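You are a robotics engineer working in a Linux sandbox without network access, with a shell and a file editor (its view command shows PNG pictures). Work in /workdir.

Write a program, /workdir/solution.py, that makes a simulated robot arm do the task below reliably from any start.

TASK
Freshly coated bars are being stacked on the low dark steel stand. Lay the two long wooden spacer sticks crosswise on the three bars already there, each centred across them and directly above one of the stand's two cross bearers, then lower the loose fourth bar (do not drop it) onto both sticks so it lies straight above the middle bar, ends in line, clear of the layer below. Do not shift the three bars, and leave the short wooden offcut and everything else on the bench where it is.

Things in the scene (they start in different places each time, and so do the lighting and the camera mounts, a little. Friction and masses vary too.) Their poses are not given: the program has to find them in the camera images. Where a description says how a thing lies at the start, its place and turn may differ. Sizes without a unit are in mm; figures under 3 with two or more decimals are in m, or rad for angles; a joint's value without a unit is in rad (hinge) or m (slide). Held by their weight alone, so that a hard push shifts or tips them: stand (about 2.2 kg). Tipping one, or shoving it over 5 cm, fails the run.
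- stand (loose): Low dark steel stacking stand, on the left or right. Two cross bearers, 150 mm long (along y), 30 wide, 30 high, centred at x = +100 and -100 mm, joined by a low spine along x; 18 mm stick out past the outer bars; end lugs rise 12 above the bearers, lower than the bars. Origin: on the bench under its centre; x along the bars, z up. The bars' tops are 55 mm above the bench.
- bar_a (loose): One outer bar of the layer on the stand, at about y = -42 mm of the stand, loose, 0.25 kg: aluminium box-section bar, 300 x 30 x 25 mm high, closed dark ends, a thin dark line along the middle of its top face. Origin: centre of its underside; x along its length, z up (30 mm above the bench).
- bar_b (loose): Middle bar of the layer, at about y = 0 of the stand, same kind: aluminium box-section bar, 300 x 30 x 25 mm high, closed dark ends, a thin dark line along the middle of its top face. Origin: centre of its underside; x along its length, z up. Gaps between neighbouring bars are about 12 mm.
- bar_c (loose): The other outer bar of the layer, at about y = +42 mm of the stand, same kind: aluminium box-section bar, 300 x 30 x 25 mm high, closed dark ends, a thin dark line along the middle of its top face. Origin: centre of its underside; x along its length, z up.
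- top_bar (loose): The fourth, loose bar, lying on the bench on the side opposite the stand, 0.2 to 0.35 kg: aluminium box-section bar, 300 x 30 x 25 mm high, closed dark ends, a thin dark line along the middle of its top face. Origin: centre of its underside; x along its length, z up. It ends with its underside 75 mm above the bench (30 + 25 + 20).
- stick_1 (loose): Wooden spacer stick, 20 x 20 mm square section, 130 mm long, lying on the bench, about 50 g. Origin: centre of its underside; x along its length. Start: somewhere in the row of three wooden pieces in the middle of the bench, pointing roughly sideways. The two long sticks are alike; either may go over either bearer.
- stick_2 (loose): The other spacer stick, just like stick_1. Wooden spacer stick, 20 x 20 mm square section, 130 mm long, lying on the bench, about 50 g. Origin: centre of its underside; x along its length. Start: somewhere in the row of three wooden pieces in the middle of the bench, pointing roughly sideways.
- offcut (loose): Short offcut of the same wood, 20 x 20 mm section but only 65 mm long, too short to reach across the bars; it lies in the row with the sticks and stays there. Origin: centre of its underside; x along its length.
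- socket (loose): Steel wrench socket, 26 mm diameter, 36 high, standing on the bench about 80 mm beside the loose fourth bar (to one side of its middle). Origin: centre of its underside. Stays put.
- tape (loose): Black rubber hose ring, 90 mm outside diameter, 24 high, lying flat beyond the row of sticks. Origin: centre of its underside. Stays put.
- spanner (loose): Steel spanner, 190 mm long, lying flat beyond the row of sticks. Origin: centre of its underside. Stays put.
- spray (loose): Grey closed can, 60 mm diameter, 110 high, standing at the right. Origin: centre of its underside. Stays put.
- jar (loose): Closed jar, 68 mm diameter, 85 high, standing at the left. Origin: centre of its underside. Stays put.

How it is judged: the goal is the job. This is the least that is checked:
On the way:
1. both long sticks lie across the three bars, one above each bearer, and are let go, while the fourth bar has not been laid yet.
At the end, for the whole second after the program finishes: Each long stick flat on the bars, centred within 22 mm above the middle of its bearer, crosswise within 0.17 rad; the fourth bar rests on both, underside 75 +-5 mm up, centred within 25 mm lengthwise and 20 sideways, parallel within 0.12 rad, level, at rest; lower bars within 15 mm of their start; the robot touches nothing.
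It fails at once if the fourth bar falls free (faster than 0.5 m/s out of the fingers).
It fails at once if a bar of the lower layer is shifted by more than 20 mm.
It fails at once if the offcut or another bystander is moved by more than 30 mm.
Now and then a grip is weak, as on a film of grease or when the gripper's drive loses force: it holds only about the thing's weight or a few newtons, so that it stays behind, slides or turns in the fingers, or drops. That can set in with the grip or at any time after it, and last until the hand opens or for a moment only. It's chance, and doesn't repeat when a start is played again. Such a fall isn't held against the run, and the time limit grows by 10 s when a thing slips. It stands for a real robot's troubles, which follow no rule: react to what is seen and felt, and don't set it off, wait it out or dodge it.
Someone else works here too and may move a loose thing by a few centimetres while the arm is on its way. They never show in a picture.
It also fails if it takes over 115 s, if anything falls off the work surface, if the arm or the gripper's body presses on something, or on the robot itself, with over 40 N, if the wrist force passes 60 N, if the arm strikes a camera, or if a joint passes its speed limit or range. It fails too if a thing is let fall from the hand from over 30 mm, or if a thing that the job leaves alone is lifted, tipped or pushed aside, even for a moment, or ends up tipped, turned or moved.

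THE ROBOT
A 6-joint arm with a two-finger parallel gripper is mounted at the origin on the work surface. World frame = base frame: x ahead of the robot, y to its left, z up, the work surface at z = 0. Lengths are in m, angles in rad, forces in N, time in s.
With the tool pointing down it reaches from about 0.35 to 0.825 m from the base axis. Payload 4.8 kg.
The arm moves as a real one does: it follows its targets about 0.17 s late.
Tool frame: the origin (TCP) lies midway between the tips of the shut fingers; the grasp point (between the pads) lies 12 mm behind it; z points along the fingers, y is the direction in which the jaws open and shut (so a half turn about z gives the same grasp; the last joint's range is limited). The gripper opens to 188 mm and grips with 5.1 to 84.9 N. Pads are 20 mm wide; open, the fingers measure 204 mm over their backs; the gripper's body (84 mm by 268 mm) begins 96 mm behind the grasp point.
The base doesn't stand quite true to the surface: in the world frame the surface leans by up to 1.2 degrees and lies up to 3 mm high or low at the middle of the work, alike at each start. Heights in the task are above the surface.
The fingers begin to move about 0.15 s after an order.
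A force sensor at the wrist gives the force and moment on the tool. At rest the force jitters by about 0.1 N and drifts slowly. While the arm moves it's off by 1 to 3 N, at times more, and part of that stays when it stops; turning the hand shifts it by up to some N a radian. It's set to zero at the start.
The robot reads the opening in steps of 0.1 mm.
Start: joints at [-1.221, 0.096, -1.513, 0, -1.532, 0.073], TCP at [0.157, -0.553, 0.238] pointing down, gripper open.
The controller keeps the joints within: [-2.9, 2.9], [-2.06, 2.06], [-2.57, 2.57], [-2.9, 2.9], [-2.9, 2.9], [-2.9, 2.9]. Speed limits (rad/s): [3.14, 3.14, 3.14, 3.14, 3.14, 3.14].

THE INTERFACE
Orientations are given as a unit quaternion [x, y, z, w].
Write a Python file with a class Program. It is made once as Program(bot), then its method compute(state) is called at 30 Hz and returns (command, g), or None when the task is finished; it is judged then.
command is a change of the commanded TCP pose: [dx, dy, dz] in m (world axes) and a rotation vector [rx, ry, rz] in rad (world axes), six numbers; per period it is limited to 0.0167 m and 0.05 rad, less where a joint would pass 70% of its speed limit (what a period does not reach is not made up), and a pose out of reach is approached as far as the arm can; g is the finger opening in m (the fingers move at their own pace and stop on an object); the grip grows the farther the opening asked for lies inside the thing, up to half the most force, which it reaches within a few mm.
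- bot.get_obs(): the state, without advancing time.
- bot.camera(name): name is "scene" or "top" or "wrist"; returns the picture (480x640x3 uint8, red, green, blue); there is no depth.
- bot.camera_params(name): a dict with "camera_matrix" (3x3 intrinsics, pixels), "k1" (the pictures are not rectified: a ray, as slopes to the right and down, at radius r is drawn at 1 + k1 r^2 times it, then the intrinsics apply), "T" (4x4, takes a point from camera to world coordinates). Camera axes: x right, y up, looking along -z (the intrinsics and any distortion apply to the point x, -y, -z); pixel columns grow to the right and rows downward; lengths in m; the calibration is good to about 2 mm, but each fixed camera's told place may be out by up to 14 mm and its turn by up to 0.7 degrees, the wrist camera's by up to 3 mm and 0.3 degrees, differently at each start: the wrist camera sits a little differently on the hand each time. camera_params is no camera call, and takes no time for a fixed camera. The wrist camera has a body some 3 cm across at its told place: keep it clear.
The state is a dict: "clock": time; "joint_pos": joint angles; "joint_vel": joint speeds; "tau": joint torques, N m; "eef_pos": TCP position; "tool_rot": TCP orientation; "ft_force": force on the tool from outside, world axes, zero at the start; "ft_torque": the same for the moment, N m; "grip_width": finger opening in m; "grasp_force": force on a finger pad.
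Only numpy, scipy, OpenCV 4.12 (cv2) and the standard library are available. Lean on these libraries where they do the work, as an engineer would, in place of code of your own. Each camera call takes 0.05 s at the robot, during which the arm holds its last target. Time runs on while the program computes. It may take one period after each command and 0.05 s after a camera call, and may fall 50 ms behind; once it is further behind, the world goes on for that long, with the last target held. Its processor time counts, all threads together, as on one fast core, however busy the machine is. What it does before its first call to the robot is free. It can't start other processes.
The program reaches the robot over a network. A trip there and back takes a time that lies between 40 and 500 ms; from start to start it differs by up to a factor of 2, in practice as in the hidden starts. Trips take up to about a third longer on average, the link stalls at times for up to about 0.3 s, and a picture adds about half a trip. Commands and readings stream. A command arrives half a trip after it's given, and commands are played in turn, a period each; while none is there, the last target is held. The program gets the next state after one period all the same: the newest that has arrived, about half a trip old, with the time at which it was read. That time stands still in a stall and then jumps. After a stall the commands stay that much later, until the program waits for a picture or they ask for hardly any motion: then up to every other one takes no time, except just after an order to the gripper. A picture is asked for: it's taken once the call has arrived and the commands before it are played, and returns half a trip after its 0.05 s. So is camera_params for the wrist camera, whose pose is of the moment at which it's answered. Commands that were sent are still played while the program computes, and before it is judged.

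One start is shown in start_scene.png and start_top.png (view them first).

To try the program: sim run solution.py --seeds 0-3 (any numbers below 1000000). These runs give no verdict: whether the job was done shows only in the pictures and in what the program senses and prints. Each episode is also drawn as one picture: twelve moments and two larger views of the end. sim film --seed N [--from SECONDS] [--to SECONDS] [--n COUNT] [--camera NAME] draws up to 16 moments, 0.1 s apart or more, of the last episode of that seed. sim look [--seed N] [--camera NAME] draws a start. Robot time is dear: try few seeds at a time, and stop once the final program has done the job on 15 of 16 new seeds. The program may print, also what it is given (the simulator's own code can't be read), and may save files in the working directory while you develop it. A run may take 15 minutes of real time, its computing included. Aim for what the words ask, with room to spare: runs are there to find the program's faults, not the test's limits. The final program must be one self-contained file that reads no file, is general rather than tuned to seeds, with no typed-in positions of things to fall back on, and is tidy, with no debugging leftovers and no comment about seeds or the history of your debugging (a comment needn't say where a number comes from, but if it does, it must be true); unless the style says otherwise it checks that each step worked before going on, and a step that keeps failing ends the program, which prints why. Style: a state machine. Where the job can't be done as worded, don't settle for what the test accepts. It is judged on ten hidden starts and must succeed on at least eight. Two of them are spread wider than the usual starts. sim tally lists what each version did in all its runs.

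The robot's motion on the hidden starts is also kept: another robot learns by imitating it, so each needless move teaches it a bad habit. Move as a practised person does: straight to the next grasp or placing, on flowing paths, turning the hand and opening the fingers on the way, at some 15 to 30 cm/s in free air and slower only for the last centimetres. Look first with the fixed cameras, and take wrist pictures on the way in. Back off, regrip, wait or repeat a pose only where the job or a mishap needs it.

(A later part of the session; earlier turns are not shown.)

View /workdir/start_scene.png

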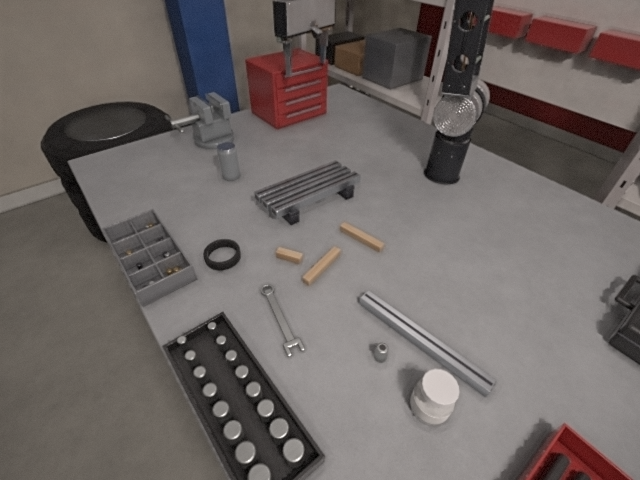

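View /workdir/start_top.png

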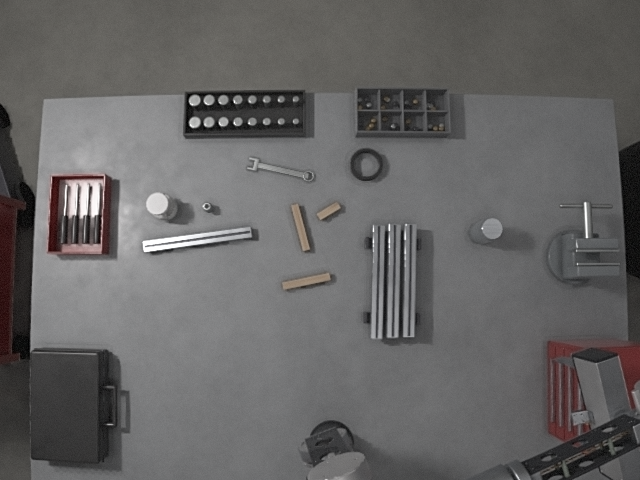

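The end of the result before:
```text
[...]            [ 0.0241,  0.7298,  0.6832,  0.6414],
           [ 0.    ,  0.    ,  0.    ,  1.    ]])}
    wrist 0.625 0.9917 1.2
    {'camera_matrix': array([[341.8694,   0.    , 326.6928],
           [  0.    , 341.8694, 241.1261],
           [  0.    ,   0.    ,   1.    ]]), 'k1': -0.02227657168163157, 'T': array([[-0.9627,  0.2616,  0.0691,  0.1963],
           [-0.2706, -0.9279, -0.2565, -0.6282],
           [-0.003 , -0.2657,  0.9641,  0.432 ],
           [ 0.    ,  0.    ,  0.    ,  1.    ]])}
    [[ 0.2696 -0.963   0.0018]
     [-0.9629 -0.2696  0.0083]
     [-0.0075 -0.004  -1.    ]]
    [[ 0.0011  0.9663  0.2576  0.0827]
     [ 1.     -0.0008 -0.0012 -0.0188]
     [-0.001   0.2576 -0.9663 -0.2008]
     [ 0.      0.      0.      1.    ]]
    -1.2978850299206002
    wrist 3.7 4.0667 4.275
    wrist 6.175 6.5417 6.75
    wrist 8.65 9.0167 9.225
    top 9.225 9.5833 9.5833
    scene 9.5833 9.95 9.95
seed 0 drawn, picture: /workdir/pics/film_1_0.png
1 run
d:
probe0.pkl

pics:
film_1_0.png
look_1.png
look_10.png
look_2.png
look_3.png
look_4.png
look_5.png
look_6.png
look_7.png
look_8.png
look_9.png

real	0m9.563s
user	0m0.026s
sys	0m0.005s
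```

```bash
cd /workdir; python3 -c "
import cv2,numpy as np,pickle
np.set_printoptions(precision=4,suppress=True,linewidth=200)
from scipy.spatial.transform import Rotation as R
rec,log=pickle.load(open('d/probe0.pkl','rb'))
I=[r[1][...,::-1] for r in rec]
cv2.imwrite('m.png',np.vstack([np.hstack(I[3:6]),np.hstack([I[1]]+I[6:8])]))
for n,im,p,o in rec:
  if n=='wrist':
    M=np.eye(4);M[:3,:3]=R.from_quat(o['tool_rot']).as_matrix();M[:3,3]=o['eef_pos'];print((np.linalg.inv(M)@p['T'])[:3].ravel())
for st,p,g in log[::3]: print(round(st['clock'],3),p,st['eef_pos'],st['ft_force'],g,st['grip_width'],st['grasp_force'],st['joint_pos'])
"
```

View /workdir/m.png

View /workdir/pics/film_1_0.png

```text
[ 0.0011  0.9663  0.2576  0.0827  1.     -0.0008 -0.0012 -0.0188 -0.001   0.2576 -0.9663 -0.2008]
[ 0.0011  0.9663  0.2576  0.0827  1.     -0.0008 -0.0012 -0.0188 -0.0009  0.2576 -0.9663 -0.2008]
[ 0.0011  0.9663  0.2575  0.0827  1.     -0.0008 -0.0012 -0.0188 -0.001   0.2575 -0.9663 -0.2008]
[ 0.0011  0.9663  0.2576  0.0827  1.     -0.0008 -0.0012 -0.0188 -0.001   0.2576 -0.9663 -0.2008]
0.0 [ 0.1565 -0.5518  0.2323] [ 0.1563 -0.552   0.2323] [0. 0. 0.] 0.07 0.188136 0.0 [-1.2247  0.1009 -1.5194  0.0045 -1.5285  0.0729]
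1.3 [ 0.1591 -0.5491  0.2323] [ 0.1562 -0.5518  0.2319] [-0.2312  0.2721 -1.6659] 0.07 0.188136 0.0 [-1.2248  0.1012 -1.5198  0.0046 -1.5286  0.073 ]
1.4 [ 0.1647 -0.5434  0.2325] [ 0.1562 -0.5518  0.2319] [-0.1446  0.5015 -1.6224] 0.07 0.188136 0.0 [-1.2248  0.1012 -1.5198  0.0046 -1.5286  0.0729]
1.5 [ 0.173  -0.5349  0.2326] [ 0.1562 -0.5518  0.2319] [-0.1932  0.4028 -1.4387] 0.07 0.188136 0.0 [-1.2248  0.1012 -1.5198  0.0046 -1.5286  0.0729]
1.6 [ 0.1837 -0.5239  0.2329] [ 0.1565 -0.5518  0.2319] [-0.953   0.2228 -1.6133] 0.07 0.184184 0.0 [-1.2242  0.1011 -1.5198  0.0044 -1.5285  0.0723]
1.7 [ 0.1966 -0.5108  0.2332] [ 0.1597 -0.5501  0.2343] [-1.0904 -0.0631 -1.3606] 0.07 0.163904 0.0 [-1.2171  0.0952 -1.5219  0.0032 -1.5285  0.0677]
1.8 [ 0.2113 -0.4957  0.2335] [ 0.1655 -0.5444  0.2363] [-1.3646  0.3327 -1.7568] 0.07 0.140088 0.0 [-1.2032  0.0831 -1.531   0.002  -1.5295  0.0594]
1.9 [ 0.2277 -0.4789  0.2339] [ 0.1742 -0.5358  0.2377] [-0.3677 -0.2657 -1.482 ] 0.07 0.11596 0.0 [-1.183   0.0671 -1.5455  0.0013 -1.5296  0.0478]
2.0 [ 0.2454 -0.4607  0.2343] [ 0.1851 -0.5248  0.2386] [-0.812  -0.0396 -1.4274] 0.07 0.091832 0.0 [-1.157   0.0481 -1.5635  0.0009 -1.5296  0.0332]
2.1 [ 0.2642 -0.4414  0.2347] [ 0.1981 -0.5117  0.2392] [-1.1884  0.2088 -0.7029] 0.07 0.07342399999999999 0.0 [-1.1255  0.0271 -1.5839  0.0007 -1.5296  0.0165]
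2.2 [ 0.2839 -0.4213  0.2351] [ 0.2129 -0.4967  0.2397] [-2.2049 -0.2377 -1.2888] 0.07 0.070408 0.0 [-1.0889  0.0051 -1.6053  0.0008 -1.5296 -0.0017]
2.3 [ 0.3042 -0.4006  0.2356] [ 0.2292 -0.4803  0.2402] [-0.9398  1.4555 -0.6112] 0.07 0.07009599999999999 0.0 [-1.0472 -0.0173 -1.6268  0.0008 -1.5296 -0.0208]
2.4 [ 0.3247 -0.3795  0.2361] [ 0.2468 -0.4622  0.2407] [-0.8814  0.0676 -2.5402] 0.07 0.069992 0.0 [-1.0009 -0.039  -1.6471  0.0008 -1.5305 -0.0403]
2.5 [ 0.3453 -0.3584  0.2365] [ 0.2656 -0.4431  0.2411] [-1.5133  0.1132 -2.1956] 0.07 0.069992 0.0 [-0.9503 -0.0589 -1.6654  0.0008 -1.5315 -0.0599]
2.6 [ 0.3657 -0.3376  0.237 ] [ 0.2852 -0.4231  0.2416] [-1.4562 -0.9032 -1.8274] 0.07 0.069992 0.0 [-0.8962 -0.0762 -1.681   0.0008 -1.5326 -0.0791]
2.7 [ 0.3856 -0.3172  0.2374] [ 0.3053 -0.4025  0.2421] [-1.1265  1.2667 -2.7139] 0.07 0.069992 0.0 [-0.8395 -0.0901 -1.6931  0.0008 -1.5337 -0.0979]
2.8 [ 0.4047 -0.2976  0.2379] [ 0.3257 -0.3815  0.2426] [ 0.1337  0.248  -3.0896] 0.07 0.069992 0.0 [-0.7812 -0.0999 -1.7014  0.0009 -1.5347 -0.1163]
2.9 [ 0.4229 -0.279   0.2383] [ 0.3462 -0.3605  0.2431] [-0.3593 -0.5701 -0.9439] 0.07 0.069992 0.0 [-0.7224 -0.1053 -1.7055  0.0009 -1.5354 -0.1344]
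3.0 [ 0.4397 -0.2617  0.2386] [ 0.3664 -0.3396  0.2434] [-1.5606 -2.0039 -0.5608] 0.07 0.069992 0.0 [-0.6642 -0.1064 -1.7059  0.0008 -1.5356 -0.1524]
3.1 [ 0.455  -0.2461  0.239 ] [ 0.3849 -0.3184  0.2434] [ 0.1525  1.5897 -0.7983] 0.07 0.069992 0.0 [-0.6078 -0.1065 -1.706   0.0009 -1.5357 -0.1704]
3.2 [ 0.4685 -0.2322  0.2393] [ 0.4015 -0.2973  0.2437] [-1.5493 -0.3479 -1.7349] 0.07 0.069992 0.0 [-0.5541 -0.1016 -1.7009  0.0009 -1.5408 -0.1883]
3.3 [ 0.48   -0.2205  0.2395] [ 0.4181 -0.2783  0.2443] [-0.7384 -0.375  -1.8568] 0.07 0.069992 0.0 [-0.5042 -0.092  -1.691   0.0004 -1.5439 -0.2063]
3.4 [ 0.4891 -0.2112  0.2398] [ 0.4345 -0.2612  0.2447] [-1.8143 -0.3943 -0.7913] 0.07 0.069992 0.0 [-0.4586 -0.0798 -1.6787  0.0002 -1.5439 -0.2239]
3.5 [ 0.4956 -0.2045  0.2399] [ 0.4495 -0.2456  0.2451] [-0.2744  0.8589 -2.4829] 0.07 0.069992 0.0 [-0.4182 -0.0661 -1.6651  0.0001 -1.5439 -0.2409]
3.6 [ 0.4993 -0.2007  0.24  ] [ 0.4628 -0.2316  0.2454] [-1.721   0.4104 -2.8747] 0.07 0.069992 0.0 [-0.3829 -0.0522 -1.6512 -0.     -1.544  -0.2567]
3.7 [ 0.5    -0.1997  0.2399] [ 0.4746 -0.2195  0.2457] [-0.9847 -0.2945 -1.1363] 0.05 0.069992 0.0 [-0.3527 -0.0384 -1.6373 -0.0004 -1.544  -0.2708]
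4.375 [ 0.5004 -0.1955  0.2382] [ 0.5006 -0.2008  0.2461] [-1.3357  0.263  -1.6738] 0.05 0.069992 0.0 [-0.3026 -0.0042 -1.6029 -0.0016 -1.5354 -0.2989]
4.475 [ 0.5013 -0.187   0.2348] [ 0.5007 -0.2008  0.2462] [-1.2218  0.3528 -1.8214] 0.05 0.069992 0.0 [-0.3026 -0.0041 -1.6027 -0.0016 -1.5351 -0.2989]
4.575 [ 0.5025 -0.1748  0.2299] [ 0.5008 -0.2008  0.2462] [-1.3237  0.2206 -1.7366] 0.05 0.069992 0.0 [-0.3026 -0.0041 -1.6027 -0.0015 -1.535  -0.2989]
4.675 [ 0.504  -0.1596  0.2238] [ 0.5012 -0.201   0.2462] [-1.5022 -0.1356 -1.7576] 0.05 0.06604 0.0 [-0.3023 -0.0041 -1.6027 -0.0021 -1.5339 -0.2975]
4.775 [ 0.5058 -0.1421  0.2169] [ 0.5018 -0.2007  0.245 ] [-2.0537 -2.9791 -0.4463] 0.05 0.05252 0.0 [-0.3007 -0.0043 -1.6053 -0.0031 -1.53   -0.2884]
4.875 [ 0.5077 -0.1231  0.2093] [ 0.5025 -0.191   0.2402] [-1.2128 -1.0929 -1.6063] 0.05 0.050336 0.0 [-0.2825 -0.0086 -1.6185 -0.0039 -1.524  -0.2726]
4.975 [ 0.5097 -0.1033  0.2013] [ 0.5036 -0.1778  0.2355] [-1.1191 -0.6692 -1.4983] 0.05 0.050024 0.0 [-0.2581 -0.0168 -1.6355 -0.0038 -1.5155 -0.2502]
5.075 [ 0.5117 -0.0834  0.1934] [ 0.5052 -0.1618  0.2297] [-1.2582 -1.0784 -2.5039] 0.05 0.050024 0.0 [-0.2282 -0.0256 -1.655  -0.0039 -1.5047 -0.2221]
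5.175 [ 0.5136 -0.0641  0.1856] [ 0.507  -0.1441  0.223 ] [-1.7262 -2.1688 -2.1297] 0.05 0.050024 0.0 [-0.1946 -0.0335 -1.6751 -0.0039 -1.4922 -0.1896]
5.275 [ 0.5154 -0.046   0.1784] [ 0.509  -0.1251  0.2156] [-1.2186 -1.1877 -1.7362] 0.05 0.050024 0.0 [-0.1583 -0.0396 -1.6949 -0.0039 -1.4785 -0.1538]
5.375 [ 0.517 -0.03   0.172] [ 0.511  -0.1054  0.2078] [-1.3955  0.2884 -1.33  ] 0.05 0.050024 0.0 [-0.1204 -0.0439 -1.7137 -0.0038 -1.4642 -0.116 ]
5.475 [ 0.5183 -0.0167  0.1667] [ 0.513  -0.0856  0.2   ] [-1.4281 -0.0123 -1.2727] 0.05 0.050024 0.0 [-0.082  -0.046  -1.7304 -0.0038 -1.4496 -0.0777]
5.575 [ 0.5193 -0.0069  0.1627] [ 0.5149 -0.0664  0.1924] [-1.73    0.1645 -0.9347] 0.05 0.050024 0.0 [-0.0447 -0.0461 -1.7448 -0.0038 -1.4354 -0.0404]
5.675 [ 0.5199 -0.0012  0.1605] [ 0.5167 -0.0483  0.1862] [-0.482   0.1674 -0.9797] 0.05 0.050024 0.0 [-0.0098 -0.0462 -1.7564 -0.0037 -1.4221 -0.0057]
5.775 [ 0.52 -0.    0.16] [ 0.5184 -0.0319  0.1815] [-1.5084 -0.778  -0.9786] 0.05 0.050024 0.0 [ 0.022  -0.0459 -1.7651 -0.0038 -1.4103  0.0252]
5.875 [ 0.52 -0.    0.16] [ 0.5197 -0.0167  0.176 ] [-0.7288 -0.5318 -1.0195] 0.05 0.050024 0.0 [ 0.0513 -0.0419 -1.7715 -0.0038 -1.4002  0.0506]
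5.975 [ 0.52 -0.    0.16] [ 0.5203 -0.0068  0.1713] [-0.8182 -0.7859 -1.0631] 0.05 0.050024 0.0 [ 0.0702 -0.0372 -1.7759 -0.0039 -1.3928  0.0693]
6.075 [ 0.52 -0.    0.16] [ 0.5206 -0.0017  0.1683] [-1.2312  2.0703 -1.7695] 0.05 0.050024 0.0 [ 0.0798 -0.0338 -1.7782 -0.0035 -1.3885  0.0802]
6.175 [0.52   0.0004 0.1601] [ 0.5208 -0.0006  0.1671] [-1.3072  0.609  -1.4539] 0.0 0.050024 0.0 [ 0.082  -0.0321 -1.7789 -0.0037 -1.3868  0.0846]
6.85 [0.52   0.006  0.1609] [ 0.5208 -0.0009  0.1662] [-1.0064  0.1975 -1.4563] 0.0 0.050024 0.0 [ 0.0821 -0.0308 -1.7794 -0.0046 -1.386   0.0867]
6.95 [0.52   0.0176 0.1626] [ 0.5208 -0.0009  0.1662] [-1.18    0.2867 -1.4488] 0.0 0.050024 0.0 [ 0.0821 -0.0308 -1.7794 -0.0046 -1.386   0.0867]
7.05 [0.52   0.0341 0.165 ] [ 0.5208 -0.0009  0.1662] [-1.1153  0.1595 -1.5008] 0.0 0.050024 0.0 [ 0.0821 -0.0308 -1.7794 -0.0046 -1.386   0.0867]
7.15 [0.52   0.0546 0.1681] [ 0.5208 -0.0007  0.1662] [-1.0774  0.2111 -1.153 ] 0.0 0.046071999999999995 0.0 [ 0.0827 -0.0308 -1.7794 -0.0051 -1.386   0.0904]
7.25 [0.52   0.0781 0.1716] [0.5209 0.0011 0.1663] [-1.3355 -4.2472 -2.2636] 0.0 0.025688 0.0 [ 0.088  -0.0307 -1.7795 -0.0077 -1.3861  0.1029]
7.35 [0.52   0.1038 0.1754] [0.5197 0.014  0.1664] [-0.7317 -1.0057 -1.678 ] 0.0 0.004992 0.0 [ 0.1125 -0.0307 -1.7791 -0.0069 -1.3892  0.1243]
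7.45 [0.52   0.1305 0.1793] [0.5199 0.0312 0.1692] [-1.5398  0.5958 -1.4286] 0.0 0.000624 0.0 [ 0.1454 -0.0296 -1.7727 -0.007  -1.3944  0.1548]
7.55 [0.52   0.1574 0.1833] [0.5202 0.0517 0.1723] [-0.3291  0.0229 -1.9227] 0.0 0.000416 0.0 [ 0.1841 -0.0261 -1.7634 -0.0069 -1.4001  0.1926]
7.65 [0.52   0.1835 0.1872] [0.5203 0.075  0.1758] [-2.2082 -0.8623 -1.8762] 0.0 0.000416 0.0 [ 0.2276 -0.0196 -1.7505 -0.0069 -1.4066  0.2358]
7.75 [0.52   0.2079 0.1908] [0.5205 0.1002 0.1795] [-2.2066  0.0478 -0.9009] 0.0 0.000416 0.0 [ 0.2741 -0.0096 -1.7336 -0.0069 -1.4137  0.2822]
7.85 [0.52   0.2295 0.194 ] [0.5206 0.1267 0.1834] [-0.3253  0.218  -0.949 ] 0.0 0.000416 0.0 [ 0.3216  0.004  -1.7127 -0.0068 -1.4213  0.3298]
7.95 [0.52   0.2474 0.1967] [0.5207 0.1533 0.1873] [-1.889   0.455  -0.8033] 0.0 0.000416 0.0 [ 0.3681  0.0208 -1.6883 -0.0068 -1.4291  0.3764]
8.05 [0.52   0.2607 0.1986] [0.5206 0.1793 0.1911] [-1.5347  0.7393 -2.3511] 0.0 0.000416 0.0 [ 0.4123  0.0401 -1.6614 -0.0068 -1.437   0.4204]
8.15 [0.52   0.2684 0.1998] [0.5202 0.2044 0.1946] [-2.4042 -0.8589 -1.6538] 0.0 0.000416 0.0 [ 0.4538  0.0607 -1.6335 -0.0068 -1.4446  0.46  ]
8.25 [0.52 0.27 0.2 ] [0.519  0.2284 0.1977] [-0.715  -0.6899 -1.5069] 0.0 0.000416 0.0 [ 0.4929  0.0809 -1.6064 -0.0068 -1.4517  0.4942]
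8.35 [0.52 0.27 0.2 ] [0.519  0.2459 0.2006] [-1.9995 -0.9779 -0.9001] 0.0 0.000416 0.0 [ 0.5199  0.099  -1.5818 -0.0068 -1.4583  0.5211]
8.45 [0.52 0.27 0.2 ] [0.5194 0.2588 0.2032] [-1.8119  0.1779 -0.9475] 0.0 0.000416 0.0 [ 0.5387  0.1132 -1.5617 -0.0068 -1.4636  0.5405]
8.55 [0.52 0.27 0.2 ] [0.52   0.2659 0.2048] [-1.0028  0.6147 -1.5663] 0.0 0.000416 0.0 [ 0.5487  0.1217 -1.5495 -0.0067 -1.4666  0.5516]
```

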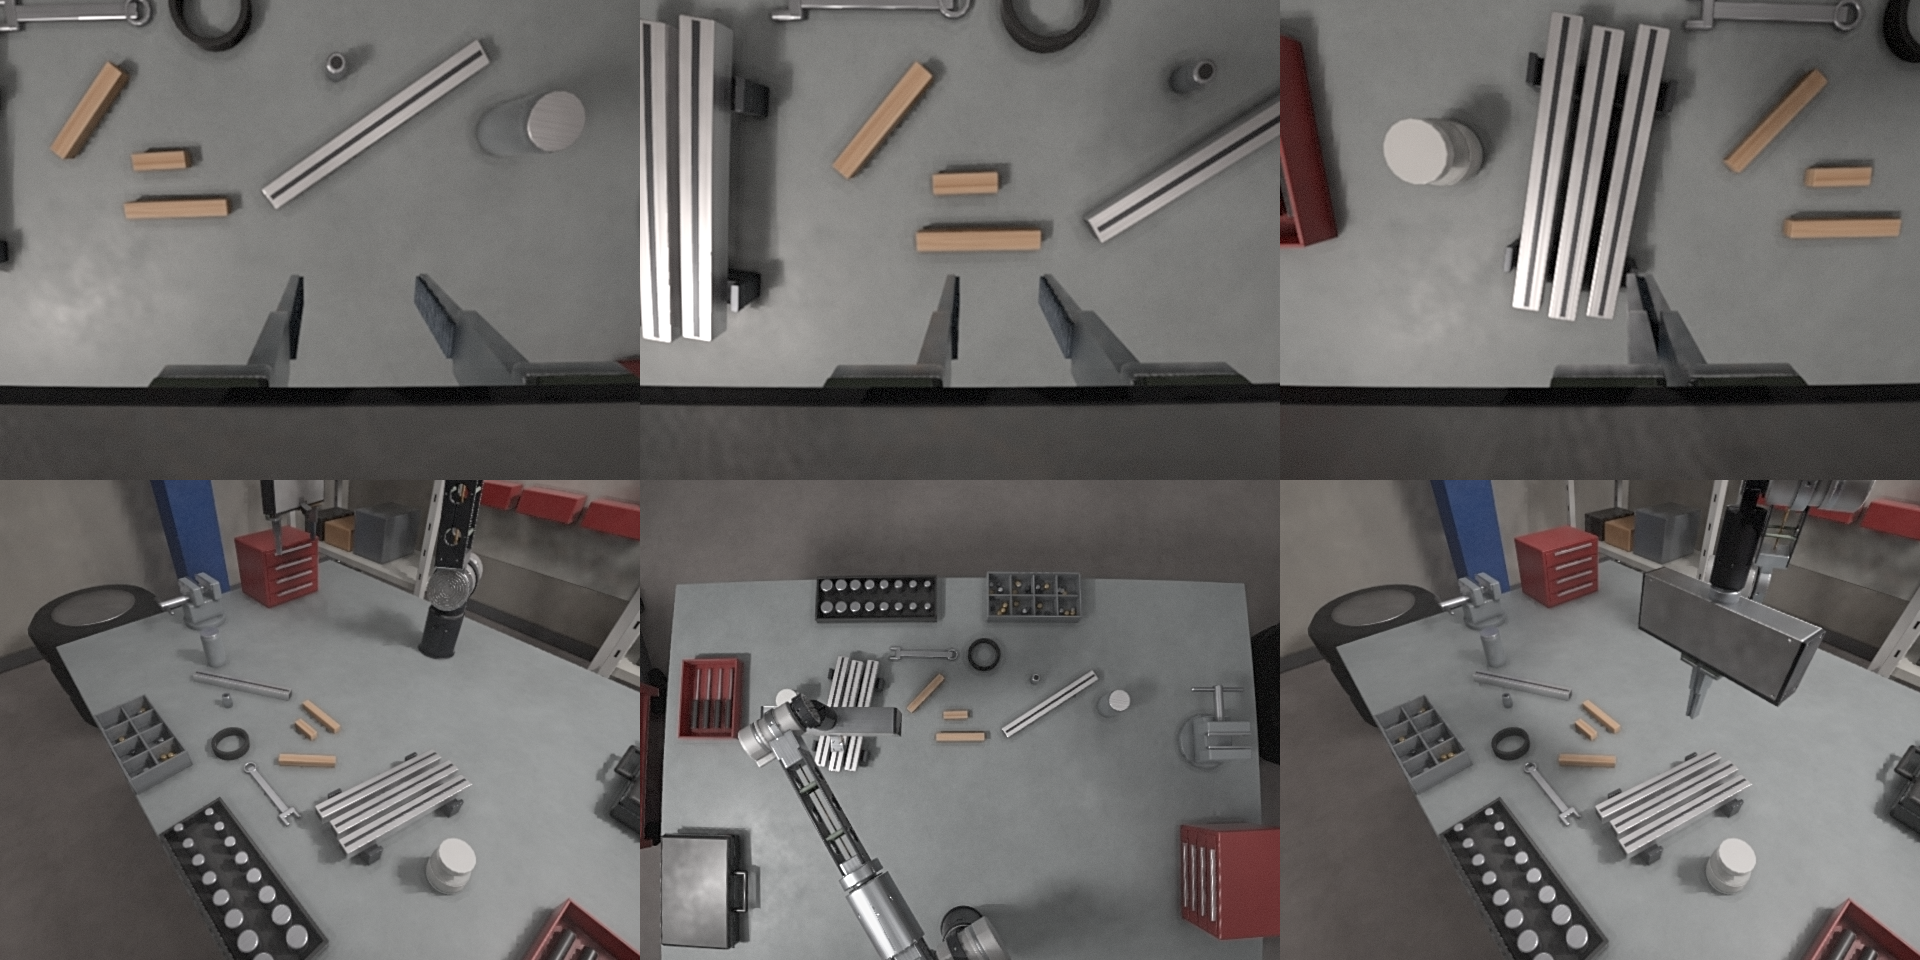

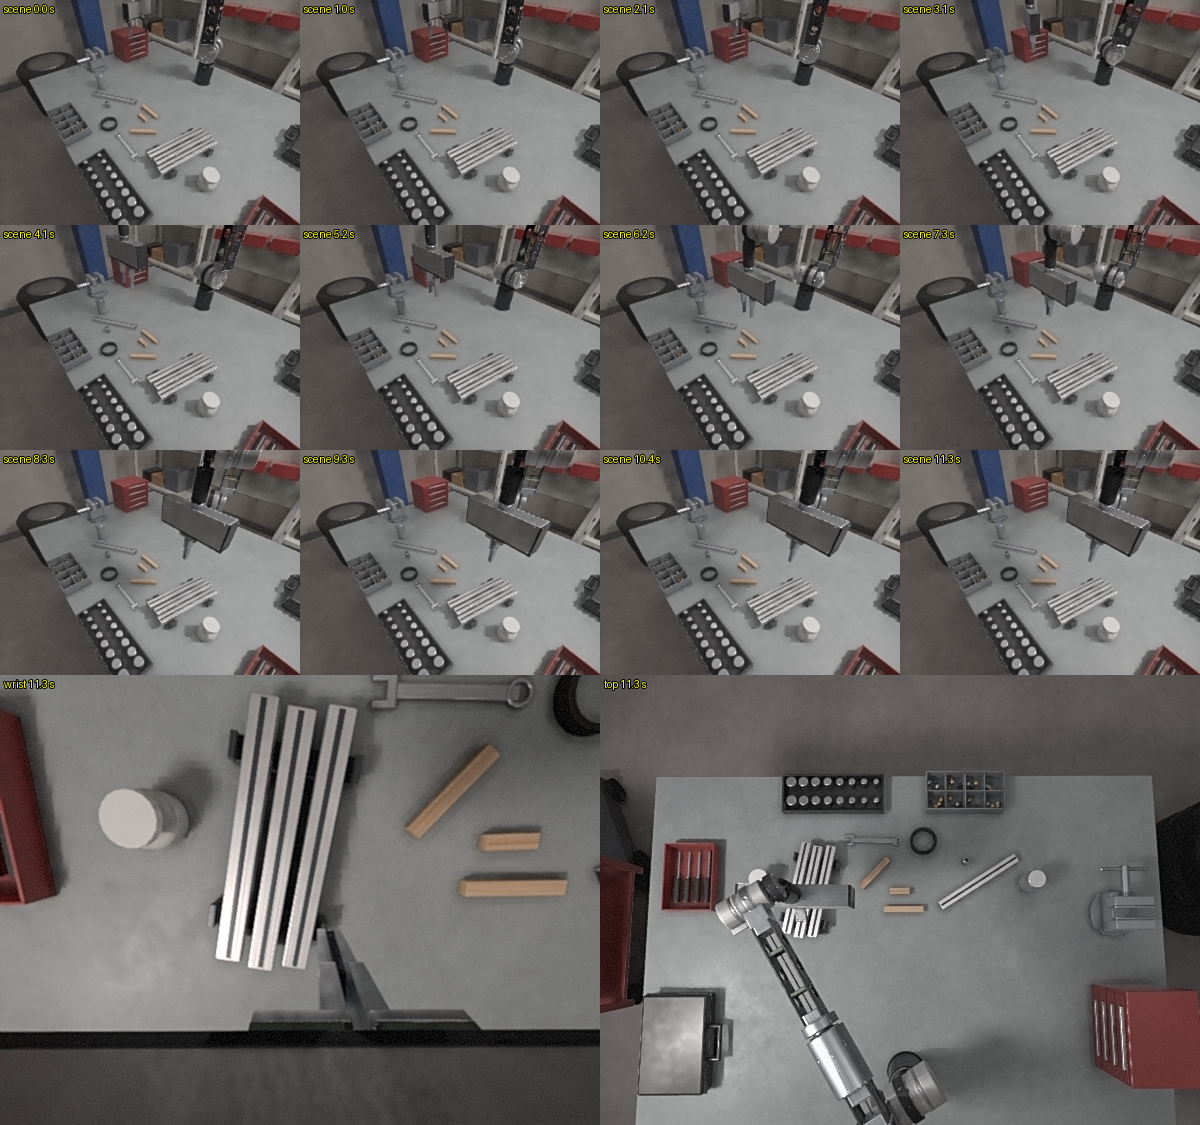

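```bash
cd /workdir; cat > bp.py <<'E'
import pickle,numpy as np,cv2
rec,log=pickle.load(open('d/probe0.pkl','rb'))
def bp(p,px,h):
    r=cv2.undistortPoints(np.array([[px]],float),p['camera_matrix'],np.array([p['k1'],0,0,0]))[0,0]
    d=p['T'][:3,:3]@[r[0],-r[1],-1];o=p['T'][:3,3];return (o+d*(h-o[2])/d[2]).round(4)
print(bp(rec[4][2],(277,241),.02),bp(rec[4][2],(401,239.5),.02))
for px in[(320,257),(410,165),(420,300),(320,305),(180,320),(345,210)]:print(px,bp(rec[0][2],px,0.01))
E
python3 bp.py
mkdir -p looks; for s in $(seq 8 47); do f=$(sim look --seed $s --camera top | cut -d' ' -f2); mv $f looks/top_$s.png; done; for s in 0 1 2 3 4 5 6 7; do cp pics/look_$((s+1)).png looks/top_$s.png; done
python3 -c "
import cv2,numpy as np
I=[cv2.imread(f'looks/top_{i}.png')[130:380,120:520] for i in range(8,48)]
cv2.imwrite('m.png',np.vstack([np.hstack(I[k:k+5]) for k in range(0,40,5)]))"
```

View /workdir/m.png

```text
[0.5126 0.0691 0.02  ] [ 0.5137 -0.0611  0.02  ]
(320, 257) [0.5218 0.0078 0.01  ]
(410, 165) [ 0.776  -0.2474  0.01  ]
(420, 300) [ 0.4006 -0.2635  0.01  ]
(320, 305) [0.3914 0.0096 0.01  ]
(180, 320) [0.3542 0.3915 0.01  ]
(345, 210) [ 0.6505 -0.0629  0.01  ]
```

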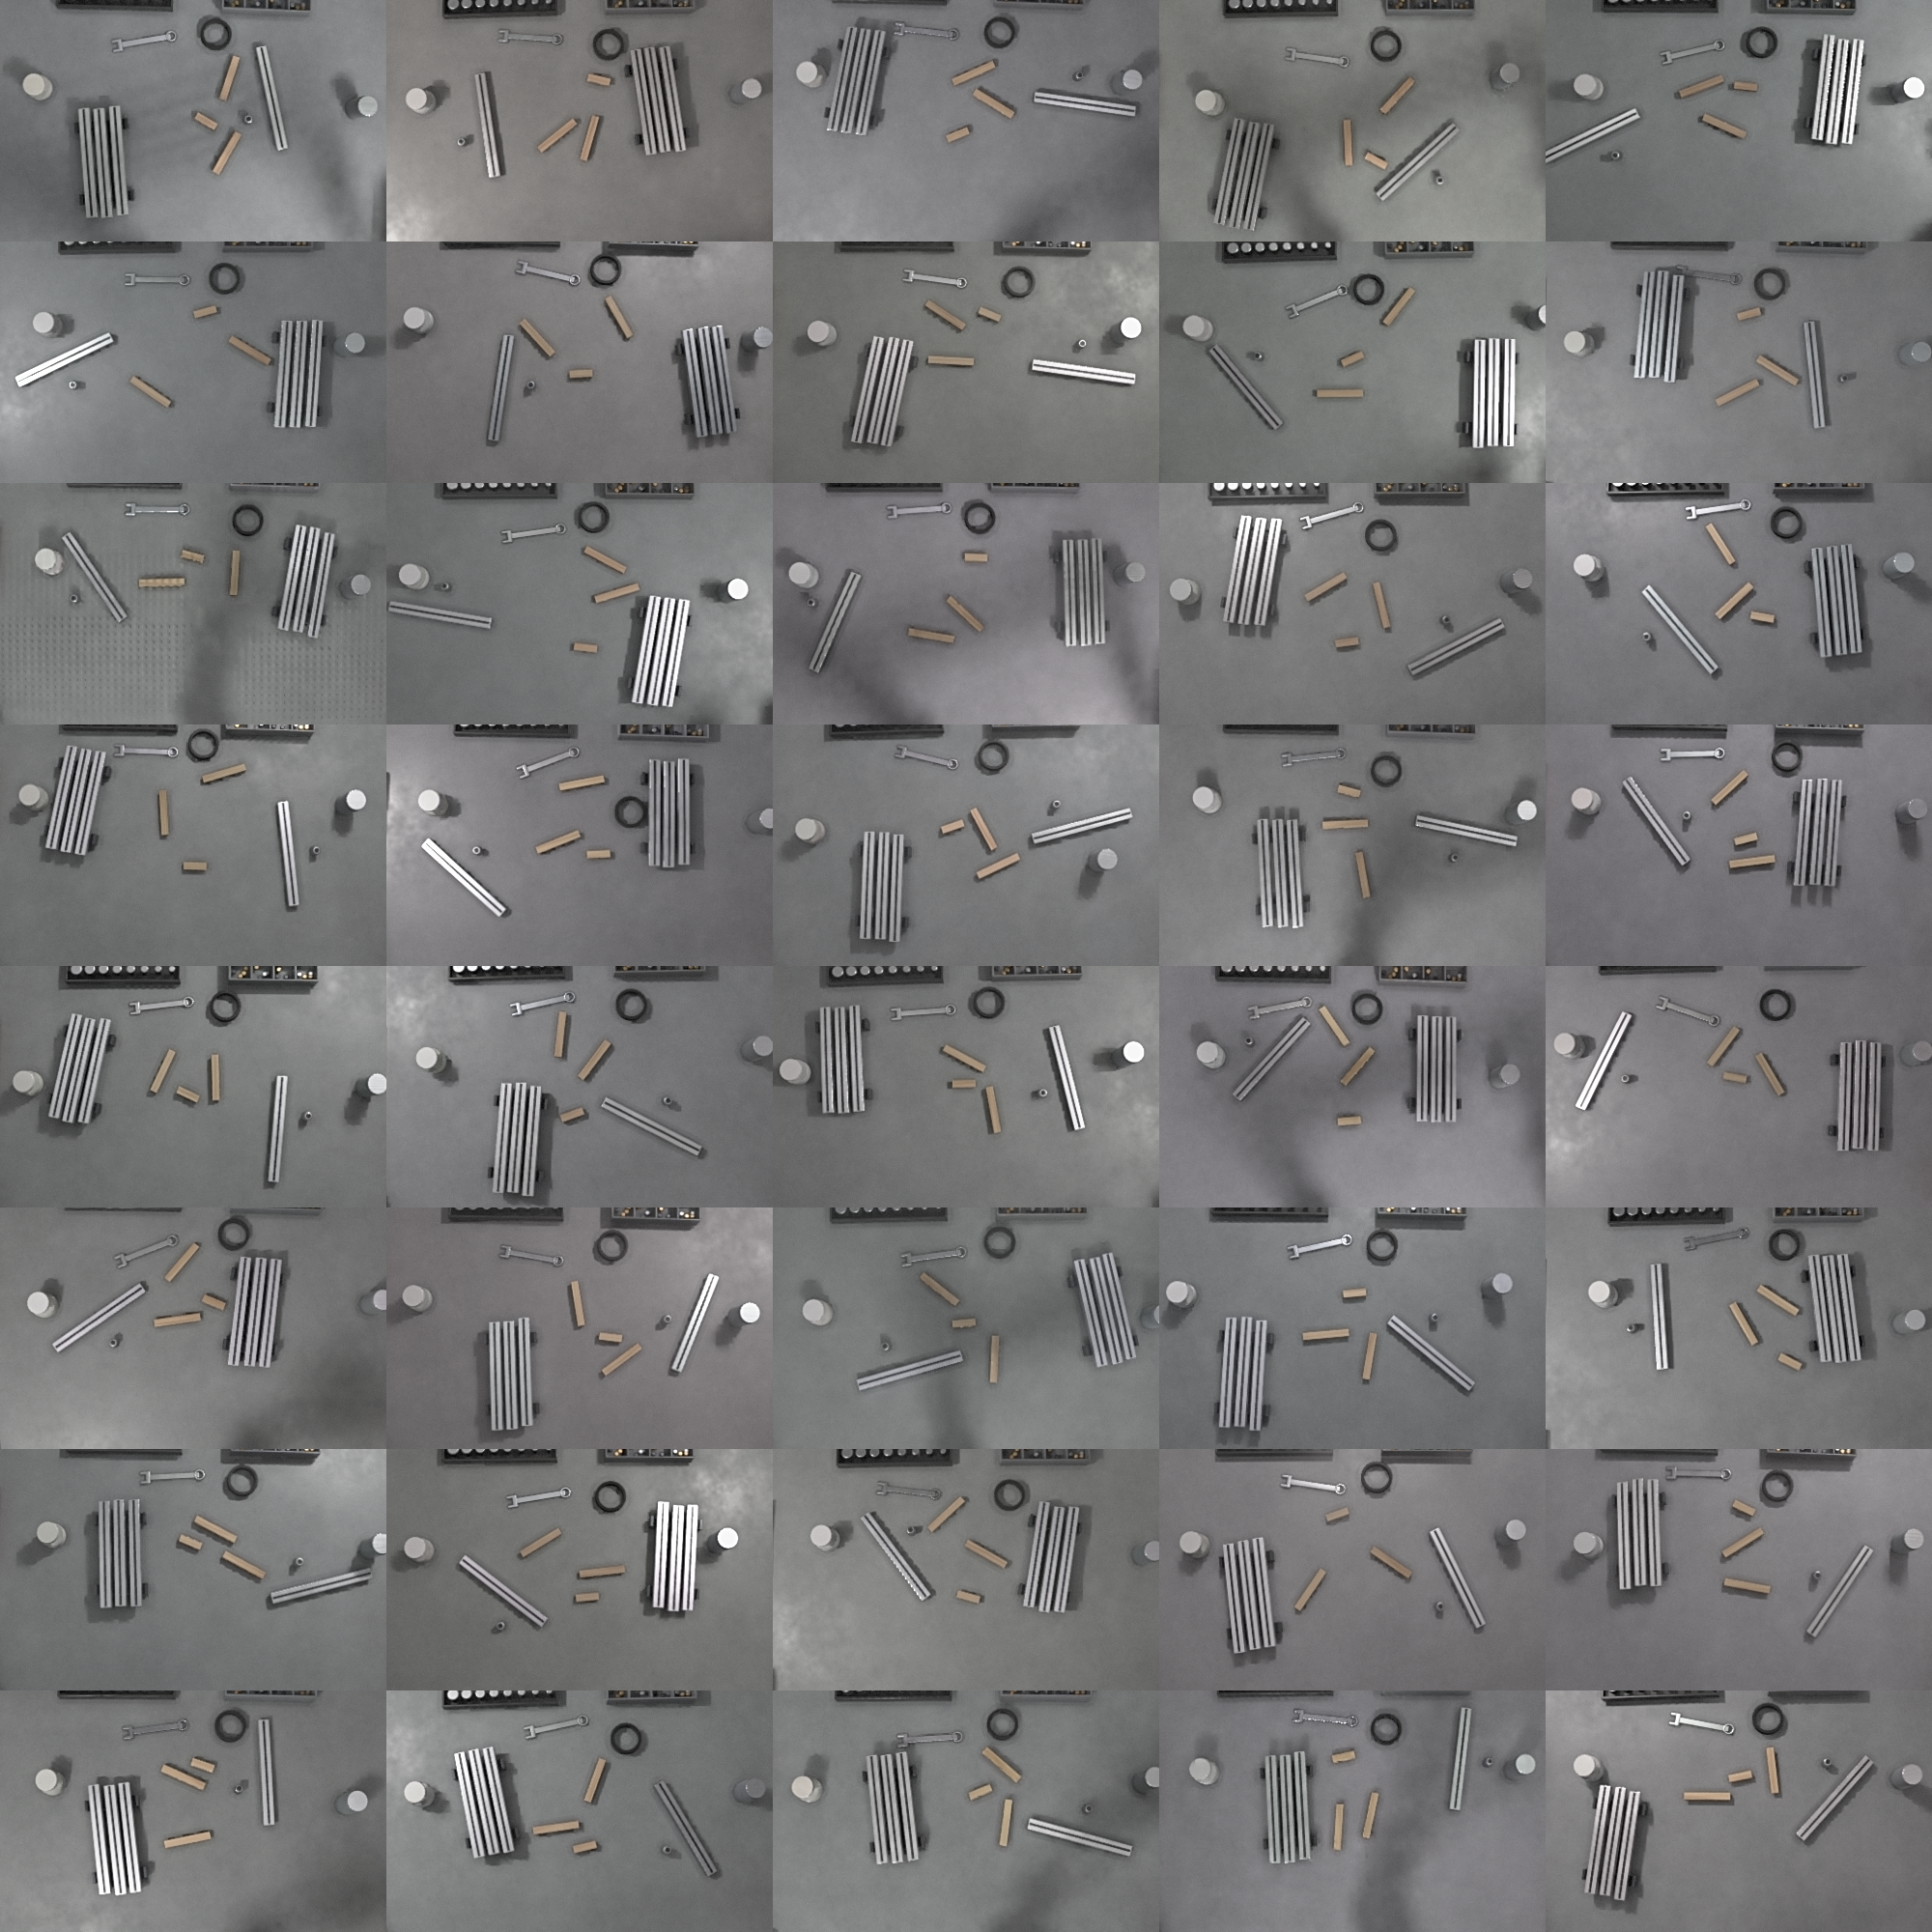

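```bash
cd /workdir; cat > probe2.py <<'E'
import numpy as np, pickle, time, os
from scipy.spatial.transform import Rotation as R
np.set_printoptions(precision=4,suppress=True,linewidth=160)
class Program:
    def __init__(s,bot):
        s.bot=bot; s.g=s.run(); s.rec=[]; s.log=[]; s.tag=''
    def snap(s,n):
        im=s.bot.camera(n); p=s.bot.camera_params(n); o=s.bot.get_obs()
        s.rec.append((n,im,p,o)); return p,o
    def move(s,p,yaw,g,T):
        Rt=R.from_euler('z',yaw)*R.from_euler('x',np.pi)
        dp=np.array(p)-s.p; dr=(Rt*s.R.inv()).as_rotvec(); n=int(T*30)
        f=lambda u:u*u*(3-2*u)
        for i in range(n):
            k=f((i+1)/n)-f(i/n); s.p=s.p+dp*k
            yield np.r_[dp*k,dr*k],g
        s.R=Rt
    def wait(s,g,T):
        for i in range(int(T*30)): yield np.zeros(6),g
    def touch(s,x,y):
        yield from s.move([x,y,.07],0,0,1.5)
        yield from s.move([x,y,.011],0,0,.7)
        yield from s.wait(0,.5)
        yield from s.creep(0)
        yield from s.move([x,y,.08],0,0,.6)
    def creep(s,g):
        f0=s.st['ft_force'][2]; s.tag='touch'
        for i in range(100):
            if s.st['ft_force'][2]-f0>3: break
            s.p=s.p+[0,0,-.0002]; yield np.array([0,0,-.0002,0,0,0]),g
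        yield from s.wait(g,.6); s.tag=''
        print('touch',s.p,s.st['eef_pos'],s.st['ft_force'][2]-f0)
    def run(s):
        st=s.st; print(st['eef_pos'])
        s.p=np.array([.157,-.553,.238]); s.R=R.from_quat(st['tool_rot'])
        yield from s.move([.4,-.3,.15],0,0,1.5)
        yield from s.wait(0,.7)
        s.R=R.from_quat(s.st['tool_rot']); print(s.R.as_matrix())
        yield from s.touch(.4,-.3)
        yield from s.touch(.38,.12)
        yield from s.move([.513,.004,.12],np.pi/2,.038,1.5)
        yield from s.wait(.038,.3); s.snap('wrist')
        yield from s.move([.513,.004,.008],np.pi/2,.038,1.3)
        yield from s.wait(.038,.3); s.snap('wrist')
        for g in (.019,.018,.017,.015,.012):
            yield from s.wait(g,.8); print(g,s.st['grip_width'],s.st['grasp_force'])
        yield from s.move([.513,.004,.13],np.pi/2,g,1.)
        yield from s.move([.49,.3,.13],np.pi/2,g,1.5)
        yield from s.wait(g,.3); s.snap('wrist')
        yield from s.move([.8,.35,.14],np.pi/2,g,2.)
        yield from s.wait(g,.6); print('reach',s.st['eef_pos'],s.st['joint_pos'],s.st['tool_rot']); s.p=np.array(s.st['eef_pos']);s.R=R.from_quat(s.st['tool_rot'])
        yield from s.move([.513,.004,.13],np.pi/2,g,2.)
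        yield from s.move([.513,.004,.012],np.pi/2,g,1.)
        yield from s.wait(g,.5)
        yield from s.creep(g)
        yield from s.wait(.038,.5)
        yield from s.move([.513,.004,.08],np.pi/2,.038,.7)
        yield from s.touch(.67,-.09)
        pickle.dump((s.rec,s.log),open('d/probe1.pkl','wb'))
    def compute(s,st):
        s.st=st
        r=next(s.g,None)
        if r: s.log.append((st,s.p.copy(),r[1],s.tag))
        return r
E
sim run probe2.py --seeds 0; python3 -c "
import cv2,numpy as np,pickle
np.set_printoptions(precision=4,suppress=True,linewidth=200)
rec,log=pickle.load(open('d/probe1.pkl','rb'))
cv2.imwrite('m.png',np.hstack([r[1][...,::-1] for r in rec]))
for i in range(0,len(log)-1,2):
  st,p,g,t=log[i]
  if t and (i+40>=len(log) or not log[i+40][3]): print(round(st['clock'],2),round(p[2]*1e3,2),round(st['eef_pos'][2]*1e3,2),st['ft_force'],st['ft_torque'])
"
```

View /workdir/m.png

```text
seed 0: ran (41.51 s)
  peaks (forces smoothed over 0.04 s; joint_speed as a share of its limit): {'wrist_N': 19.49, 'joint_speed': 0.58}
  printed:
    [ 0.1563 -0.552   0.2323]
    [[ 1.      0.0051  0.0043]
     [ 0.0051 -1.     -0.0017]
     [ 0.0043  0.0017 -1.    ]]
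    touch [ 0.4   -0.3    0.003] [ 0.4001 -0.3002  0.0059] 16.06083046217629
    touch [0.38  0.12  0.001] [0.3802 0.1198 0.0039] 19.70032285812825
    0.019 0.01976 33.494625091552734
    0.018 0.01976 42.22984313964844
    0.017 0.01976 42.22959101200104
    0.015 0.01976 42.22993075847626
    0.012 0.01976 42.22987353801727
    reach [0.7991 0.3496 0.1401] [ 0.46    1.0811 -0.3329  0.0013 -1.727  -1.0946] [ 0.7127  0.7014  0.0005 -0.0005]
    touch [0.513  0.004  0.0054] [0.5151 0.004  0.0083] 15.818801448546537
    touch [ 0.67   -0.09   -0.0026] [ 0.671  -0.0899  0.0004] 12.731227927207858
seed 0 drawn, picture: /workdir/pics/film_2_0.png
1 run
5.43 7.0 9.9 [-1.3333  0.0165 -1.5297] [0.0536 0.0556 0.0129]
5.5 6.6 9.51 [-1.4888 -0.1694 -1.5383] [0.0452 0.0579 0.0054]
5.57 6.2 9.11 [-1.3895 -0.2191 -1.3413] [ 0.0515  0.0554 -0.0045]
5.63 5.8 8.69 [-1.5268  0.0986 -1.4807] [0.0561 0.0531 0.0146]
5.7 5.4 8.3 [-1.3431 -0.1281 -1.4327] [0.0461 0.0568 0.0062]
5.77 5.0 7.88 [-1.0887 -0.1589 -1.4933] [0.0399 0.0588 0.0065]
5.83 4.6 7.5 [-1.1682 -0.0556 -1.6011] [0.0534 0.0657 0.0121]
5.9 4.2 7.09 [-1.1634 -0.2332 -1.3187] [0.0476 0.0379 0.0144]
5.97 3.8 6.69 [-0.9436 -0.1458 -1.2071] [ 0.0447  0.0439 -0.0091]
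6.03 3.4 6.3 [-1.1093  0.0882 -1.4783] [0.0533 0.0559 0.0064]
6.1 3.0 6.03 [-1.5123  0.7472  0.1937] [ 0.1532  0.1579 -0.0072]
6.17 3.0 5.98 [-2.0287  1.0687  3.0331] [0.2526 0.2317 0.0007]
6.23 3.0 5.93 [-2.8858  1.5936  5.7364] [0.4117 0.4811 0.0069]
6.3 3.0 5.91 [-3.4047  2.3376  8.3142] [0.5921 0.6443 0.0114]
6.37 3.0 5.89 [-3.8249  2.9405 10.5981] [ 0.7265  0.7869 -0.0032]
6.43 3.0 5.86 [-4.2265  3.4441 12.6829] [0.8242 0.9034 0.0055]
6.5 3.0 5.87 [-4.3611  3.7963 13.6902] [0.9094 0.9421 0.0015]
6.57 3.0 5.85 [-4.5155  3.7335 13.9982] [0.939  0.9751 0.    ]
6.63 3.0 5.85 [-4.5891  3.9454 14.257 ] [0.9341 0.9747 0.0042]
6.7 3.0 5.87 [-4.574   3.9142 14.2848] [ 0.9548  0.9802 -0.0036]
10.97 5.2 8.09 [-1.179   0.2129 -1.3042] [0.063  0.0488 0.0065]
11.03 4.8 7.69 [-1.1558 -0.0723 -1.2857] [0.0411 0.0623 0.0113]
11.1 4.4 7.29 [-1.265  -0.2383 -1.4798] [0.0387 0.051  0.0153]
11.17 4.0 6.89 [-1.6541  0.1136 -1.5454] [ 0.052   0.0634 -0.0035]
11.23 3.6 6.48 [-1.4256  0.2305 -1.5157] [0.0522 0.0554 0.0013]
11.3 3.2 6.09 [-1.6116 -0.194  -1.4321] [0.0444 0.0634 0.018 ]
11.37 2.8 5.71 [-1.6563 -0.0967 -1.5696] [0.0394 0.0583 0.0022]
11.43 2.4 5.3 [-1.3895 -0.0161 -1.8299] [0.0467 0.0596 0.0136]
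11.5 2.0 4.89 [-1.4789  0.0135 -2.0082] [0.0523 0.0623 0.0056]
11.57 1.6 4.5 [-1.463   0.1814 -1.5501] [0.0483 0.0549 0.0137]
11.63 1.2 4.12 [-1.6275  0.0077  0.1784] [0.074  0.0843 0.0158]
11.7 1.0 4.1 [-2.2035 -0.0346  2.0285] [0.0211 0.3272 0.0065]
11.77 1.0 4.06 [-3.5847 -0.3013  5.8   ] [-0.0336  0.662  -0.0038]
11.83 1.0 4.01 [-4.5636 -0.3036  9.247 ] [-0.0523  0.9103  0.0054]
11.9 1.0 3.99 [-5.2187 -0.3837 12.1469] [-0.0602  1.1324  0.0155]
11.97 1.0 3.96 [-6.0928 -0.3396 14.9276] [-0.0898  1.3463  0.0019]
12.03 1.0 3.94 [-6.5917 -0.5343 16.864 ] [-0.0996  1.4797 -0.0011]
12.1 1.0 3.93 [-6.9007 -0.5318 17.6988] [-0.0961  1.5507  0.0049]
12.17 1.0 3.94 [-7.0085 -0.4994 18.0787] [-0.1173  1.5882  0.0002]
12.23 1.0 3.93 [-7.02   -0.4248 18.2386] [-0.104   1.6034  0.0039]
31.29 9.6 12.39 [-0.8095 -0.8304 -1.9889] [0.0124 0.0453 0.0154]
31.36 9.2 12.05 [-0.8122 -1.0355 -1.7997] [0.0108 0.0431 0.0182]
31.43 8.8 11.65 [-0.8665 -1.1818 -1.8314] [0.0313 0.0506 0.0147]
31.49 8.4 11.23 [-0.9925 -1.0055 -1.6271] [0.0296 0.0599 0.0126]
31.56 8.0 10.83 [-0.8834 -1.0343 -1.7489] [0.0225 0.0694 0.0124]
31.62 7.6 10.4 [-1.0114 -0.8988 -1.5699] [0.0204 0.0565 0.0194]
31.69 7.2 9.99 [-0.9895 -0.7187 -1.7963] [0.0244 0.0615 0.004 ]
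31.76 6.8 9.58 [-0.9705 -0.7019 -1.5784] [0.0164 0.0532 0.0132]
31.82 6.4 9.21 [-0.6276 -0.767  -1.7172] [0.0348 0.0427 0.0159]
31.89 6.0 8.79 [-0.8052 -0.8865 -1.7439] [0.0254 0.0521 0.0101]
31.96 5.6 8.46 [-0.9858 -0.8621  0.7905] [0.0929 0.104  0.0054]
32.02 5.4 8.44 [-1.4284 -0.7516  1.9593] [0.0945 0.2449 0.0169]
32.09 5.4 8.42 [-1.8391 -0.7597  4.1789] [0.0903 0.3931 0.0139]
32.16 5.4 8.39 [-2.429  -0.7301  7.1657] [0.1085 0.5279 0.0004]
32.23 5.4 8.39 [-2.9718 -0.7429  9.3031] [0.1168 0.6496 0.0112]
32.29 5.4 8.36 [-3.1951 -0.7305 11.2695] [0.1327 0.7818 0.0078]
32.36 5.4 8.37 [-3.5274 -0.6537 12.8103] [0.1516 0.8548 0.019 ]
32.42 5.4 8.34 [-3.6625 -0.6553 13.4851] [0.1526 0.8745 0.0154]
32.49 5.4 8.34 [-3.7329 -0.5273 13.6077] [0.144  0.8805 0.0139]
32.56 5.4 8.34 [-3.7617 -0.6446 13.6932] [0.1388 0.8952 0.0053]
38.09 1.4 4.2 [-1.2218 -0.033  -1.033 ] [0.0474 0.052  0.0066]
38.16 1.0 3.78 [-1.3505 -0.1364 -1.2678] [0.0461 0.0488 0.018 ]
38.23 0.6 3.4 [-1.3442 -0.3033 -1.1409] [0.0248 0.0463 0.0088]
38.29 0.2 3.0 [-1.0631  0.0604 -1.3809] [0.0352 0.0426 0.012 ]
38.36 -0.2 2.61 [-0.9679 -0.2391 -1.1803] [ 0.0366  0.0249 -0.0076]
38.42 -0.6 2.2 [-0.9361 -0.249  -0.989 ] [ 0.0512  0.0325 -0.0005]
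38.49 -1.0 1.81 [-0.9726 -0.0539 -1.1329] [ 0.0506  0.0382 -0.0002]
38.56 -1.4 1.42 [-1.0204 -0.0523 -1.2231] [ 0.0582  0.0404 -0.0063]
38.62 -1.8 1.0 [-1.1359 -0.1458 -1.5844] [0.0482 0.0469 0.0006]
38.69 -2.2 0.6 [-0.9223  0.1306 -1.0818] [0.0537 0.0493 0.0042]
38.76 -2.6 0.58 [-1.5037  0.3029  1.2674] [ 0.099   0.2009 -0.0004]
38.83 -2.6 0.55 [-2.4444  0.5628  2.8173] [ 0.1394  0.4227 -0.0003]
38.89 -2.6 0.51 [-3.2748  0.6243  4.9962] [ 0.1932  0.6486 -0.0001]
38.96 -2.6 0.48 [-4.0076  1.0701  7.2632] [ 0.2492  0.8707 -0.0018]
39.02 -2.6 0.48 [-4.6142  1.2073  8.8163] [ 0.2901  1.0252 -0.0228]
39.09 -2.6 0.44 [-5.1965  1.4544 10.2229] [ 0.3285  1.1544 -0.018 ]
39.16 -2.6 0.43 [-5.4873  1.4094 10.8456] [ 0.3398  1.2235 -0.0202]
39.23 -2.6 0.43 [-5.6938  1.478  11.1578] [ 0.3325  1.2599 -0.021 ]
39.29 -2.6 0.43 [-5.6899  1.4195 11.1981] [ 0.3437  1.2622 -0.0216]
39.36 -2.6 0.42 [-5.698   1.5416 11.2782] [ 0.3423  1.271  -0.0093]
```

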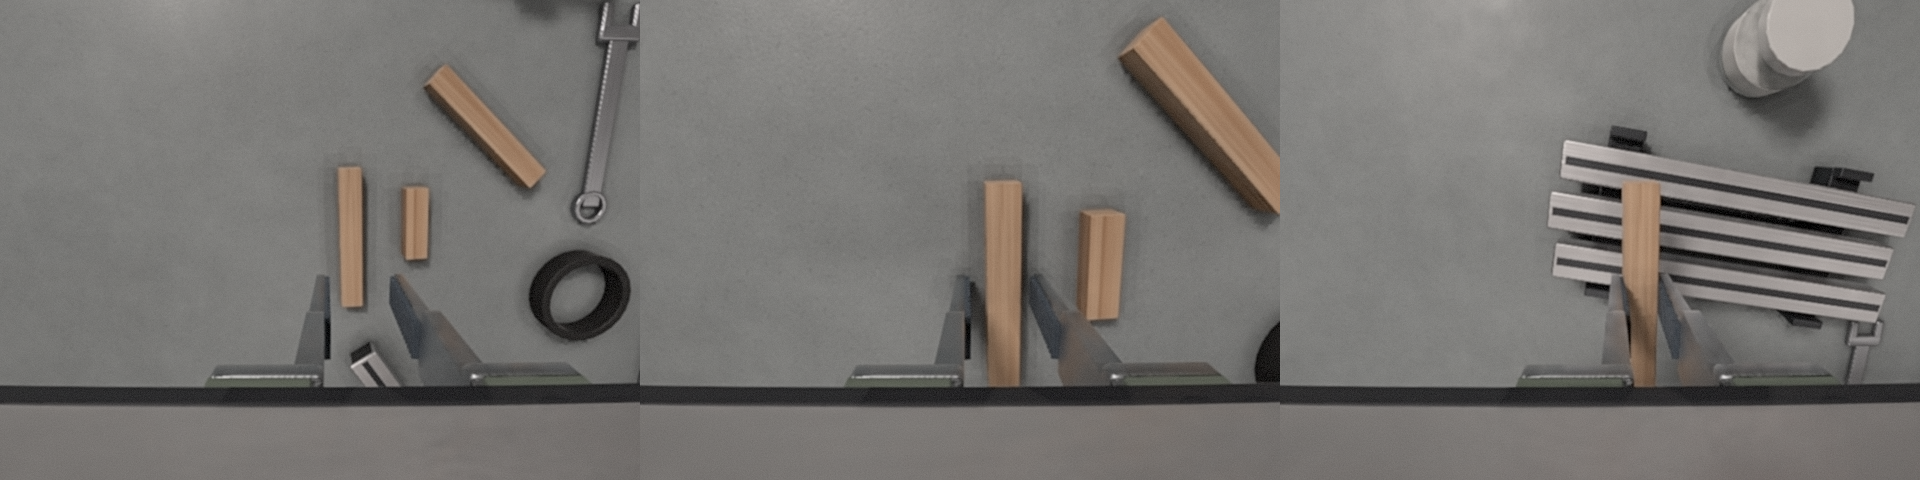

